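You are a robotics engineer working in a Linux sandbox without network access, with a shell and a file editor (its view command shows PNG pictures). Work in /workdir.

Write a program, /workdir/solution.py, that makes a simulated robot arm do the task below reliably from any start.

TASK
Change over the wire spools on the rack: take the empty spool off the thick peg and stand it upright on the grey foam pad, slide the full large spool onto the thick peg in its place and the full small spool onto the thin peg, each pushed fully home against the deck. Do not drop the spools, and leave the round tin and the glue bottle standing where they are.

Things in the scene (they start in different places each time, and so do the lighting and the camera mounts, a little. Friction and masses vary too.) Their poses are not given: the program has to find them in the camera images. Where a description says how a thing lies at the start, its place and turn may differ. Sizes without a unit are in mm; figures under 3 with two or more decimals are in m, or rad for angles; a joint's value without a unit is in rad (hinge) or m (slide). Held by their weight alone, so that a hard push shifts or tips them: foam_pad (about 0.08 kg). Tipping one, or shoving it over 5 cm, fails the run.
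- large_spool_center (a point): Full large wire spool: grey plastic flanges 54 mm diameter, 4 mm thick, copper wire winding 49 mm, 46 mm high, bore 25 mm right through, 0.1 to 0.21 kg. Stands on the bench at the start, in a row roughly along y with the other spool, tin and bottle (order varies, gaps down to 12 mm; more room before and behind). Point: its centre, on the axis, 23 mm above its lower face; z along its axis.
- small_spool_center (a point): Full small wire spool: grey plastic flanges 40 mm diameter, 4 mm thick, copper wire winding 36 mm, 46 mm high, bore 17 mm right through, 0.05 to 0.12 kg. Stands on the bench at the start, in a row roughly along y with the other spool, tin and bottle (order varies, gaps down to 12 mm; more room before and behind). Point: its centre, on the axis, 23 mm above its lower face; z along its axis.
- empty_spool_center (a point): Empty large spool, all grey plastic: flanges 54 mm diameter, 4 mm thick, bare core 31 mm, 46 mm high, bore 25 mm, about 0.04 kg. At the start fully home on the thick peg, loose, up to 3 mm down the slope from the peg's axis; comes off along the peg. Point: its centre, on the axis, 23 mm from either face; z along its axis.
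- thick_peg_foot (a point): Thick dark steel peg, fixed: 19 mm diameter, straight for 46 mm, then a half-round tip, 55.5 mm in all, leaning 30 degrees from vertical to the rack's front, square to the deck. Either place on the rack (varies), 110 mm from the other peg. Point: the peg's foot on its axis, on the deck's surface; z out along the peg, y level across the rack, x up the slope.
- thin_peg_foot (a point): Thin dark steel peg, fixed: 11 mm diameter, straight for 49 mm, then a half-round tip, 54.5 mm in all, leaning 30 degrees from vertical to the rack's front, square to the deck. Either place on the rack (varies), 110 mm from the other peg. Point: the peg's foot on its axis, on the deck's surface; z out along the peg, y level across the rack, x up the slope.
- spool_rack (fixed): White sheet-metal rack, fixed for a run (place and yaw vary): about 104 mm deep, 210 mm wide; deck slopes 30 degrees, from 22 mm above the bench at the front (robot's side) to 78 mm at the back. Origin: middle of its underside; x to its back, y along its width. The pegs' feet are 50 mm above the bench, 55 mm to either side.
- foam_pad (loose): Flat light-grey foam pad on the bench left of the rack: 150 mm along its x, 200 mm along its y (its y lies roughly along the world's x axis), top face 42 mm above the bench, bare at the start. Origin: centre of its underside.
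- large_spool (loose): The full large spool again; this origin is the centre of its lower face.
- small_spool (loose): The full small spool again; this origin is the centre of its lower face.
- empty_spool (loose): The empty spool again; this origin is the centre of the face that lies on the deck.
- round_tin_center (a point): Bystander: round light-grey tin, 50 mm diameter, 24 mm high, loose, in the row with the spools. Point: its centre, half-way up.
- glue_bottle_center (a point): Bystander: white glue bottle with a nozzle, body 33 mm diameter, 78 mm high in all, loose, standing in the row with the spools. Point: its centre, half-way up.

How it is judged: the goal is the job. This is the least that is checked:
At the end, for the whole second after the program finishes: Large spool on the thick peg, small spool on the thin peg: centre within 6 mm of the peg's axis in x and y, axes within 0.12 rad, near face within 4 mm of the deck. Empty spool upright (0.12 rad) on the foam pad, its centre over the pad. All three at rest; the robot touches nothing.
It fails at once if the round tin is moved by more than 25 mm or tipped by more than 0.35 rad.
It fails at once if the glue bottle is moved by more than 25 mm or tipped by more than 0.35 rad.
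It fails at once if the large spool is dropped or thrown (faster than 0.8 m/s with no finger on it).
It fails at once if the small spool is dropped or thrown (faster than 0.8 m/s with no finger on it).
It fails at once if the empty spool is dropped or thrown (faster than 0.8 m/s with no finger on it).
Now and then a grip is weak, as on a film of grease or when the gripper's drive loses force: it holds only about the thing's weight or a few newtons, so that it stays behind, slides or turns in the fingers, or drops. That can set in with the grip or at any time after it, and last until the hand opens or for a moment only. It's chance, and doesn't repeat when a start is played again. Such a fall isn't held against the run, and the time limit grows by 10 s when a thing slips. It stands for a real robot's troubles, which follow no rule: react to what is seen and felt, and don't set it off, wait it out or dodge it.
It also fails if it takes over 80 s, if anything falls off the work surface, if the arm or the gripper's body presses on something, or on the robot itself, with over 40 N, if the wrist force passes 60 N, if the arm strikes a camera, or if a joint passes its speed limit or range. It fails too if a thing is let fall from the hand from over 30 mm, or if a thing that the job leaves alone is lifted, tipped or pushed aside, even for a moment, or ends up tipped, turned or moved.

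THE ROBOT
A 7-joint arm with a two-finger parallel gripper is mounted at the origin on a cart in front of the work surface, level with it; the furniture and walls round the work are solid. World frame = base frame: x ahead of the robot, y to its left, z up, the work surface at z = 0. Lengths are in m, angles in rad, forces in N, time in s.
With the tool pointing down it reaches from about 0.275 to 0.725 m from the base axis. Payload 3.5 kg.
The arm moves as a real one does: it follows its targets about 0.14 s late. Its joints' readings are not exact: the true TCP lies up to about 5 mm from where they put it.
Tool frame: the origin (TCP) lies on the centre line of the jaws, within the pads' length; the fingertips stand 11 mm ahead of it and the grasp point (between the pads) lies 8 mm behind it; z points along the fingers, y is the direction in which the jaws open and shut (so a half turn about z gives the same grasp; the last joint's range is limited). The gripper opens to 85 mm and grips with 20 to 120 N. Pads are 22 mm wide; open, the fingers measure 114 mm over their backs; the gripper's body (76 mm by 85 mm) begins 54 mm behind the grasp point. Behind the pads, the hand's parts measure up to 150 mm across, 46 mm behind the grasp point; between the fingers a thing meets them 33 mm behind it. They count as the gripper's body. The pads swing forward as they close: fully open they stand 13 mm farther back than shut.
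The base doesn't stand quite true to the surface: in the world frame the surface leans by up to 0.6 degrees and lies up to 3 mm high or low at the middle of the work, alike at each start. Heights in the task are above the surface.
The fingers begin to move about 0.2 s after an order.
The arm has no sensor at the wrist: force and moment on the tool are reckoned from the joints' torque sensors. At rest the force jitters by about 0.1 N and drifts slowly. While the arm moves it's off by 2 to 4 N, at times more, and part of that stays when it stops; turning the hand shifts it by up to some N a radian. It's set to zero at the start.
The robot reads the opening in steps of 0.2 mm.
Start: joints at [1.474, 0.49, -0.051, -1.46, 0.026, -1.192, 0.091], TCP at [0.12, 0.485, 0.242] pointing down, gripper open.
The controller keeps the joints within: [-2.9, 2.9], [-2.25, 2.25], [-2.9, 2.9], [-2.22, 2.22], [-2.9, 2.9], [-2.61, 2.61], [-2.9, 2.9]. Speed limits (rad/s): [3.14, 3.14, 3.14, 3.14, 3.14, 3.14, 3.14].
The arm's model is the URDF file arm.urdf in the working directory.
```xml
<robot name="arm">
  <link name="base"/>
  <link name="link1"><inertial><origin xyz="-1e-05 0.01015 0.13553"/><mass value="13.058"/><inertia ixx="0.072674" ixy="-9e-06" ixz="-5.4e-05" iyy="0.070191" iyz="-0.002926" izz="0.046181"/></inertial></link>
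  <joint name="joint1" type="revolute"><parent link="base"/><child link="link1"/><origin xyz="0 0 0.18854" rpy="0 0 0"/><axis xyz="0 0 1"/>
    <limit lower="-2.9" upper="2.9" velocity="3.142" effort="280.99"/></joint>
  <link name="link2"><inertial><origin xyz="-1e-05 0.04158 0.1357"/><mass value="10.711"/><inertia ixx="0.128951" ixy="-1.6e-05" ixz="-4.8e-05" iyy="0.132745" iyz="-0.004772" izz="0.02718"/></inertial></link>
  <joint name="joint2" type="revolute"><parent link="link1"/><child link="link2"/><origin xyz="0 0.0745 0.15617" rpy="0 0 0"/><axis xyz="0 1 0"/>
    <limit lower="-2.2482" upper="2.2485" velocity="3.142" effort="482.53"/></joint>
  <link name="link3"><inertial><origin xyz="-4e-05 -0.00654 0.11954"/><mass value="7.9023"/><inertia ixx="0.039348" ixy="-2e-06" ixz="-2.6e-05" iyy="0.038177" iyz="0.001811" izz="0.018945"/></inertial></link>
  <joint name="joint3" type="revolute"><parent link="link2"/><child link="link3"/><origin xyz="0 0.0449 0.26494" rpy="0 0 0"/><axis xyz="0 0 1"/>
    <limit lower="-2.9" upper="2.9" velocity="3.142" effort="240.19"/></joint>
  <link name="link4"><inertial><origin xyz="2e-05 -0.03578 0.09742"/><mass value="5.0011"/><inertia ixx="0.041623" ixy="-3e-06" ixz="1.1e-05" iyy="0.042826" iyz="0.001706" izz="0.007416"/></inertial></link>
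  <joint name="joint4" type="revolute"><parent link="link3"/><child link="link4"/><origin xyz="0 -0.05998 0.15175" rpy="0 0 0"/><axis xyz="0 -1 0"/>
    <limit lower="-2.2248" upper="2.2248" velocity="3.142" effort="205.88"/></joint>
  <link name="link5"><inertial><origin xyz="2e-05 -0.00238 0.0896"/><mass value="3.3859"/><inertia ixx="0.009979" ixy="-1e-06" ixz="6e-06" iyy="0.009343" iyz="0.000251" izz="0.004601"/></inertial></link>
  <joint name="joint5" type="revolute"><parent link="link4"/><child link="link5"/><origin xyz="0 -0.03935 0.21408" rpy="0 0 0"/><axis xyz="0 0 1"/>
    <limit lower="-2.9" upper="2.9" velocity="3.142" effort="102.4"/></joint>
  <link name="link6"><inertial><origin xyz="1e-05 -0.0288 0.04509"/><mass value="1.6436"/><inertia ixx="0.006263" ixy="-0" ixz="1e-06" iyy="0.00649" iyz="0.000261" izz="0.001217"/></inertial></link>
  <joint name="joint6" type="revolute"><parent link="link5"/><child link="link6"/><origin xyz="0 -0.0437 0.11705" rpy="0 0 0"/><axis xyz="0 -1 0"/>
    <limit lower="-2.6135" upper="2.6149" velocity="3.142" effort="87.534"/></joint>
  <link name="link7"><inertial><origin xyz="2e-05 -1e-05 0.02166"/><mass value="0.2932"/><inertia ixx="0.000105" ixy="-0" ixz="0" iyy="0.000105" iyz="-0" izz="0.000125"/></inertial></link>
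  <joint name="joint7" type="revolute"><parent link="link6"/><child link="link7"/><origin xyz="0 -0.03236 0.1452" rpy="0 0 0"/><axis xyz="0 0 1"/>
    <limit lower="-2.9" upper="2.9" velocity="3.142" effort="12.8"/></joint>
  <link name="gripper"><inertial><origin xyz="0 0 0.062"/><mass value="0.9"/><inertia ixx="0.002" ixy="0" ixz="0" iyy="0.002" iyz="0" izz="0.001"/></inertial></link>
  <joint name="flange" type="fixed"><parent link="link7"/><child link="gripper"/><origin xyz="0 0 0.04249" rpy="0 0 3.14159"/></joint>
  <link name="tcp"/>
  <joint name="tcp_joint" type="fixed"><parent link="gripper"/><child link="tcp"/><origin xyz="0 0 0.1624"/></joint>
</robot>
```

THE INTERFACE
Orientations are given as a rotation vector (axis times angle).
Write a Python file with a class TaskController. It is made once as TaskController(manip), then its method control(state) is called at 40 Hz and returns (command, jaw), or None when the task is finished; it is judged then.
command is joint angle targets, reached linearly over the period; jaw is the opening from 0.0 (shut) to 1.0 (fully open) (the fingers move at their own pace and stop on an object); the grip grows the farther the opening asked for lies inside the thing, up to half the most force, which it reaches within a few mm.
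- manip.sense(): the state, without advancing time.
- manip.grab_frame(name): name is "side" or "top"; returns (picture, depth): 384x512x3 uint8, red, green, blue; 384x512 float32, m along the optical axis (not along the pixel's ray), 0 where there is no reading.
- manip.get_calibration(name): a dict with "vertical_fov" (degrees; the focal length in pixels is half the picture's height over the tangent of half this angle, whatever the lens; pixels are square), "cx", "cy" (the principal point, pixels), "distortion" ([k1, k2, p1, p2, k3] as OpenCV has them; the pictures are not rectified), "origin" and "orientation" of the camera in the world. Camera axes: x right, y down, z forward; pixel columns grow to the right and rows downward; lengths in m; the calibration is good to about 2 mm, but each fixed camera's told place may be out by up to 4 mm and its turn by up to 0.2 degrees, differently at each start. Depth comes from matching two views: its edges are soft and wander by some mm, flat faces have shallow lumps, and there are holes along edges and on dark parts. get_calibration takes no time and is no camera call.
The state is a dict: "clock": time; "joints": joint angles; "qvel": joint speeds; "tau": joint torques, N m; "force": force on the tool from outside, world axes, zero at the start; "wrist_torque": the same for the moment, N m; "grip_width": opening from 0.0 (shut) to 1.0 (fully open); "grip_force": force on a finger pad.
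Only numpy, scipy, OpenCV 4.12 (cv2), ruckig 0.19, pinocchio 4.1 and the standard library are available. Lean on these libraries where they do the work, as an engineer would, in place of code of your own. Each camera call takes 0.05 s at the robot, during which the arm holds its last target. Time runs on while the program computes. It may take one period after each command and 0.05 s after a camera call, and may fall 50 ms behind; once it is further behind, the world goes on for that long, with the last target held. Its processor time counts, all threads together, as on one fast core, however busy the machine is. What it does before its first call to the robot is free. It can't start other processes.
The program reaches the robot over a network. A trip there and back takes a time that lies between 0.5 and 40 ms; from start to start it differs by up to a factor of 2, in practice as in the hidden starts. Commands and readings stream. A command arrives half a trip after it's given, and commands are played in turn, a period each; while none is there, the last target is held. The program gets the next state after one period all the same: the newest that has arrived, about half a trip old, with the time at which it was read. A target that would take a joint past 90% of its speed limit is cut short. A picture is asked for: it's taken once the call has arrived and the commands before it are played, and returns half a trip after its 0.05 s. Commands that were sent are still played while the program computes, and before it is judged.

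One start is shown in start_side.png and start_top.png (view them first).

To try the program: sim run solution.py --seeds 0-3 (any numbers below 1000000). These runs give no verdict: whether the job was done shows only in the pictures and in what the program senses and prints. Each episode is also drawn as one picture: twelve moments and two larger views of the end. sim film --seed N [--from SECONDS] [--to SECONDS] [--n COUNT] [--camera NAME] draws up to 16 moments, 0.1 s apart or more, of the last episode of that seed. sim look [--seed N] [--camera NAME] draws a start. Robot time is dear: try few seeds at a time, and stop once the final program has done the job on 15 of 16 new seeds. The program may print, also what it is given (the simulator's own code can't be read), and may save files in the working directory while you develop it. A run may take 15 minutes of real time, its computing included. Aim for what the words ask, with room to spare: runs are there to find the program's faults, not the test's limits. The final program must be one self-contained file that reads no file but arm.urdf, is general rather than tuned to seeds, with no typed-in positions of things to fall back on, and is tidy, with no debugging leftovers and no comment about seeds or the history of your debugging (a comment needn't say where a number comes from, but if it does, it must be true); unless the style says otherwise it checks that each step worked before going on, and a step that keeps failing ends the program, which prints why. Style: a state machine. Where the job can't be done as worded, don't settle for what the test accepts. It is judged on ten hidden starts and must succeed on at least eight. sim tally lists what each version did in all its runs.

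View /workdir/start_side.png

View /workdir/start_top.png

```bash
cd /workdir; ls -la; sim --help; sim run --help; sim film --help; sim look --help; nproc; python3 --version
```

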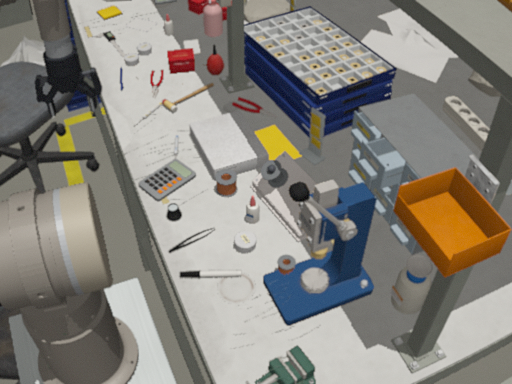

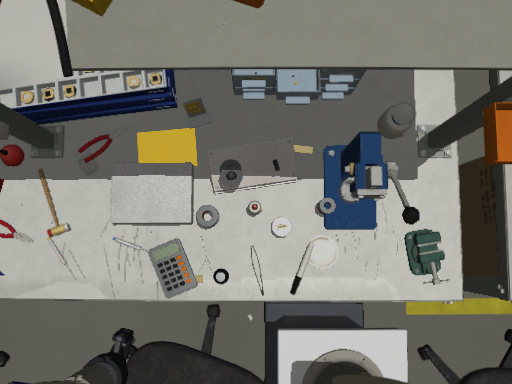

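```text
total 560
drwxr-xr-x  3 agent agent   4096 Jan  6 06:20 .
drwxr-xr-x 23 root  root    4096 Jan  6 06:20 ..
-rw-r--r--  1 agent agent   3506 Jan  1  1970 arm.urdf
drwxr-xr-x  2 agent agent   4096 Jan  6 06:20 pics
-rw-r--r--  1 agent agent 323005 Jan  1  1970 start_side.png
-rw-r--r--  1 agent agent 230987 Jan  1  1970 start_top.png
usage: sim [-h] {run,look,film,tally} ...

positional arguments:
  {run,look,film,tally}

options:
  -h, --help            show this help message and exit
usage: sim run [-h] [--seeds SEEDS] [--film] program

positional arguments:
  program

options:
  -h, --help     show this help message and exit
  --seeds SEEDS
  --film
usage: sim film [-h] [--seed SEED] [--from START] [--to STOP] [--n N]
                [--camera CAMERA]

options:
  -h, --help       show this help message and exit
  --seed SEED
  --from START
  --to STOP
  --n N
  --camera CAMERA
usage: sim look [-h] [--seed SEED] [--camera CAMERA]

options:
  -h, --help       show this help message and exit
  --seed SEED
  --camera CAMERA
4
Python 3.13.15
```

```bash
cd /workdir; mkdir -p data; cat > cap.py <<'E'
import numpy as np, pickle, os, time
class TaskController:
    def __init__(s, m): s.m=m
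    def control(s, st):
        d={'st':st}
        for n in ('top','side'):
            d[n]=[s.m.grab_frame(n) for _ in range(4)]
            d[n+'_cal']=s.m.get_calibration(n)
        print(st, d['top_cal'], d['side_cal'], s.m.sense()['clock'])
        k=len(os.listdir('data'))
        pickle.dump(d,open(f'data/d{k}.pkl','wb'))
        return None
E
time sim run cap.py --seeds 0-3; ls data pics; python3 -c "import matplotlib; print(matplotlib.__version__)"; python3 -c "import pinocchio, ruckig, cv2"
```

```text
seed 0: ran (1.9 s)
  peaks (forces smoothed over 0.04 s; joint_speed as a share of its limit): {'wrist_N': 0.24, 'joint_speed': 0.0}
  printed:
    {'clock': 0.0, 'joints': array([ 1.47441027,  0.49787478, -0.04881834, -1.46652913,  0.02672108,
           -1.19225981,  0.09111867]), 'qvel': array([-6.80778620e-04,  4.33806842e-03,  1.07718387e-03, -3.21141630e-03,
            1.63976550e-03,  1.66078259e-03, -3.62731193e-06]), 'tau': array([ 1.01767762e-01, -6.55581185e+01, -7.63443299e+00,  2.25332671e+01,
           -1.96907867e+00, -1.83397936e-01,  1.72806667e-02]), 'force': array([0., 0., 0.]), 'wrist_torque': array([-0.00153683, -0.00099408, -0.00231163]), 'grip_force': 0.0, 'grip_width': 1.0004683840749415} {'vertical_fov': 38.53078970368898, 'cx': 243.45487190677835, 'cy': 190.43571120481963, 'distortion': array([-0.06766396,  0.        ,  0.        ,  0.        ,  0.        ]), 'origin': array([0.36412609, 0.24172947, 1.37668172]), 'orientation': array([-2.17068005,  2.16271311, -0.09789954])} {'vertical_fov': 37.15304035811956, 'cx': 258.44213538948793, 'cy': 194.47140220391276, 'distortion': array([-0.24476624,  0.        ,  0.        ,  0.        ,  0.        ]), 'origin': array([ 0.08074887, -0.61933238,  0.98831028]), 'orientation': array([-2.29304094,  0.54638764, -0.20004645])} 0.5917
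seed 1: ran (1.88 s)
  peaks (forces smoothed over 0.04 s; joint_speed as a share of its limit): {'wrist_N': 0.24, 'joint_speed': 0.0}
  printed:
    {'clock': 0.0, 'joints': array([ 1.47442252,  0.49788601, -0.04883543, -1.46654132,  0.02672454,
           -1.1922274 ,  0.09109445]), 'qvel': array([-0.0004987 ,  0.00480049,  0.00345278, -0.00213424,  0.00179606,
            0.00071564,  0.0003531 ]), 'tau': array([ 1.04274351e-01, -6.55394671e+01, -7.62546658e+00,  2.25554695e+01,
           -1.95246423e+00, -1.76234490e-01,  1.69886359e-02]), 'force': array([0., 0., 0.]), 'wrist_torque': array([ 0.00228114, -0.00521915,  0.00154414]), 'grip_force': 0.0, 'grip_width': 1.0004683840749415} {'vertical_fov': 38.53078970368898, 'cx': 243.45487190677835, 'cy': 190.43571120481963, 'distortion': array([-0.06766396,  0.        ,  0.        ,  0.        ,  0.        ]), 'origin': array([0.36637435, 0.23031412, 1.37366791]), 'orientation': array([-2.16090322,  2.20341902, -0.07739461])} {'vertical_fov': 37.15304035811956, 'cx': 258.44213538948793, 'cy': 194.47140220391276, 'distortion': array([-0.24476624,  0.        ,  0.        ,  0.        ,  0.        ]), 'origin': array([ 0.09828723, -0.61436792,  1.01131542]), 'orientation': array([-2.32962844,  0.52603955, -0.19476436])} 0.575
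seed 2: ran (1.97 s)
  peaks (forces smoothed over 0.04 s; joint_speed as a share of its limit): {'wrist_N': 0.24, 'joint_speed': 0.0}
  printed:
    {'clock': 0.0, 'joints': array([ 1.47443902,  0.49788643, -0.04882755, -1.46653027,  0.02671121,
           -1.19221757,  0.09110261]), 'qvel': array([ 1.34056294e-03,  5.29728735e-03,  2.85459152e-03, -4.11916999e-03,
            1.64235475e-03,  8.03099710e-05, -3.17942222e-05]), 'tau': array([ 1.01431283e-01, -6.55565870e+01, -7.65334258e+00,  2.25330637e+01,
           -1.96396892e+00, -1.82132091e-01, -2.89377436e-03]), 'force': array([0., 0., 0.]), 'wrist_torque': array([ 0.0005745 ,  0.00299719, -0.00163238]), 'grip_force': 0.0, 'grip_width': 1.0004683840749415} {'vertical_fov': 38.53078970368898, 'cx': 243.45487190677835, 'cy': 190.43571120481963, 'distortion': array([-0.06766396,  0.        ,  0.        ,  0.        ,  0.        ]), 'origin': array([0.35090671, 0.22347396, 1.4002418 ]), 'orientation': array([-2.13388674,  2.19836231, -0.08724435])} {'vertical_fov': 37.15304035811956, 'cx': 258.44213538948793, 'cy': 194.47140220391276, 'distortion': array([-0.24476624,  0.        ,  0.        ,  0.        ,  0.        ]), 'origin': array([ 0.10281027, -0.62059847,  1.00598243]), 'orientation': array([-2.28859454,  0.52101111, -0.19643357])} 0.6583
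seed 3: ran (1.96 s)
  peaks (forces smoothed over 0.04 s; joint_speed as a share of its limit): {'wrist_N': 0.24, 'joint_speed': 0.0}
  printed:
    {'clock': 0.0, 'joints': array([ 1.47442713,  0.49788423, -0.04883979, -1.46653166,  0.02674103,
           -1.19223386,  0.09110648]), 'qvel': array([ 0.00069061,  0.00554303,  0.00186267, -0.00382926,  0.0010391 ,
           -0.00098711, -0.00019417]), 'tau': array([ 1.20367319e-01, -6.55486222e+01, -7.64360489e+00,  2.25160302e+01,
           -1.96445382e+00, -1.71306349e-01,  2.08812634e-02]), 'force': array([0., 0., 0.]), 'wrist_torque': array([-0.0015182 , -0.00211057, -0.00322743]), 'grip_force': 0.0, 'grip_width': 1.0004683840749415} {'vertical_fov': 38.53078970368898, 'cx': 243.45487190677835, 'cy': 190.43571120481963, 'distortion': array([-0.06766396,  0.        ,  0.        ,  0.        ,  0.        ]), 'origin': array([0.36638733, 0.22297106, 1.39556725]), 'orientation': array([-2.15845637,  2.18709038, -0.07301014])} {'vertical_fov': 37.15304035811956, 'cx': 258.44213538948793, 'cy': 194.47140220391276, 'distortion': array([-0.24476624,  0.        ,  0.        ,  0.        ,  0.        ]), 'origin': array([ 0.08041475, -0.62391077,  1.00230714]), 'orientation': array([-2.30913563,  0.48807876, -0.22693192])} 0.6417
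4 run
data:
d0.pkl
d1.pkl
d2.pkl
d3.pkl

pics:

real	0m26.473s
user	0m0.035s
sys	0m0.018s
Traceback (most recent call last):
  File "<string>", line 1, in <module>
    import matplotlib; print(matplotlib.__version__)
    ^^^^^^^^^^^^^^^^^
ModuleNotFoundError: No module named 'matplotlib'
```

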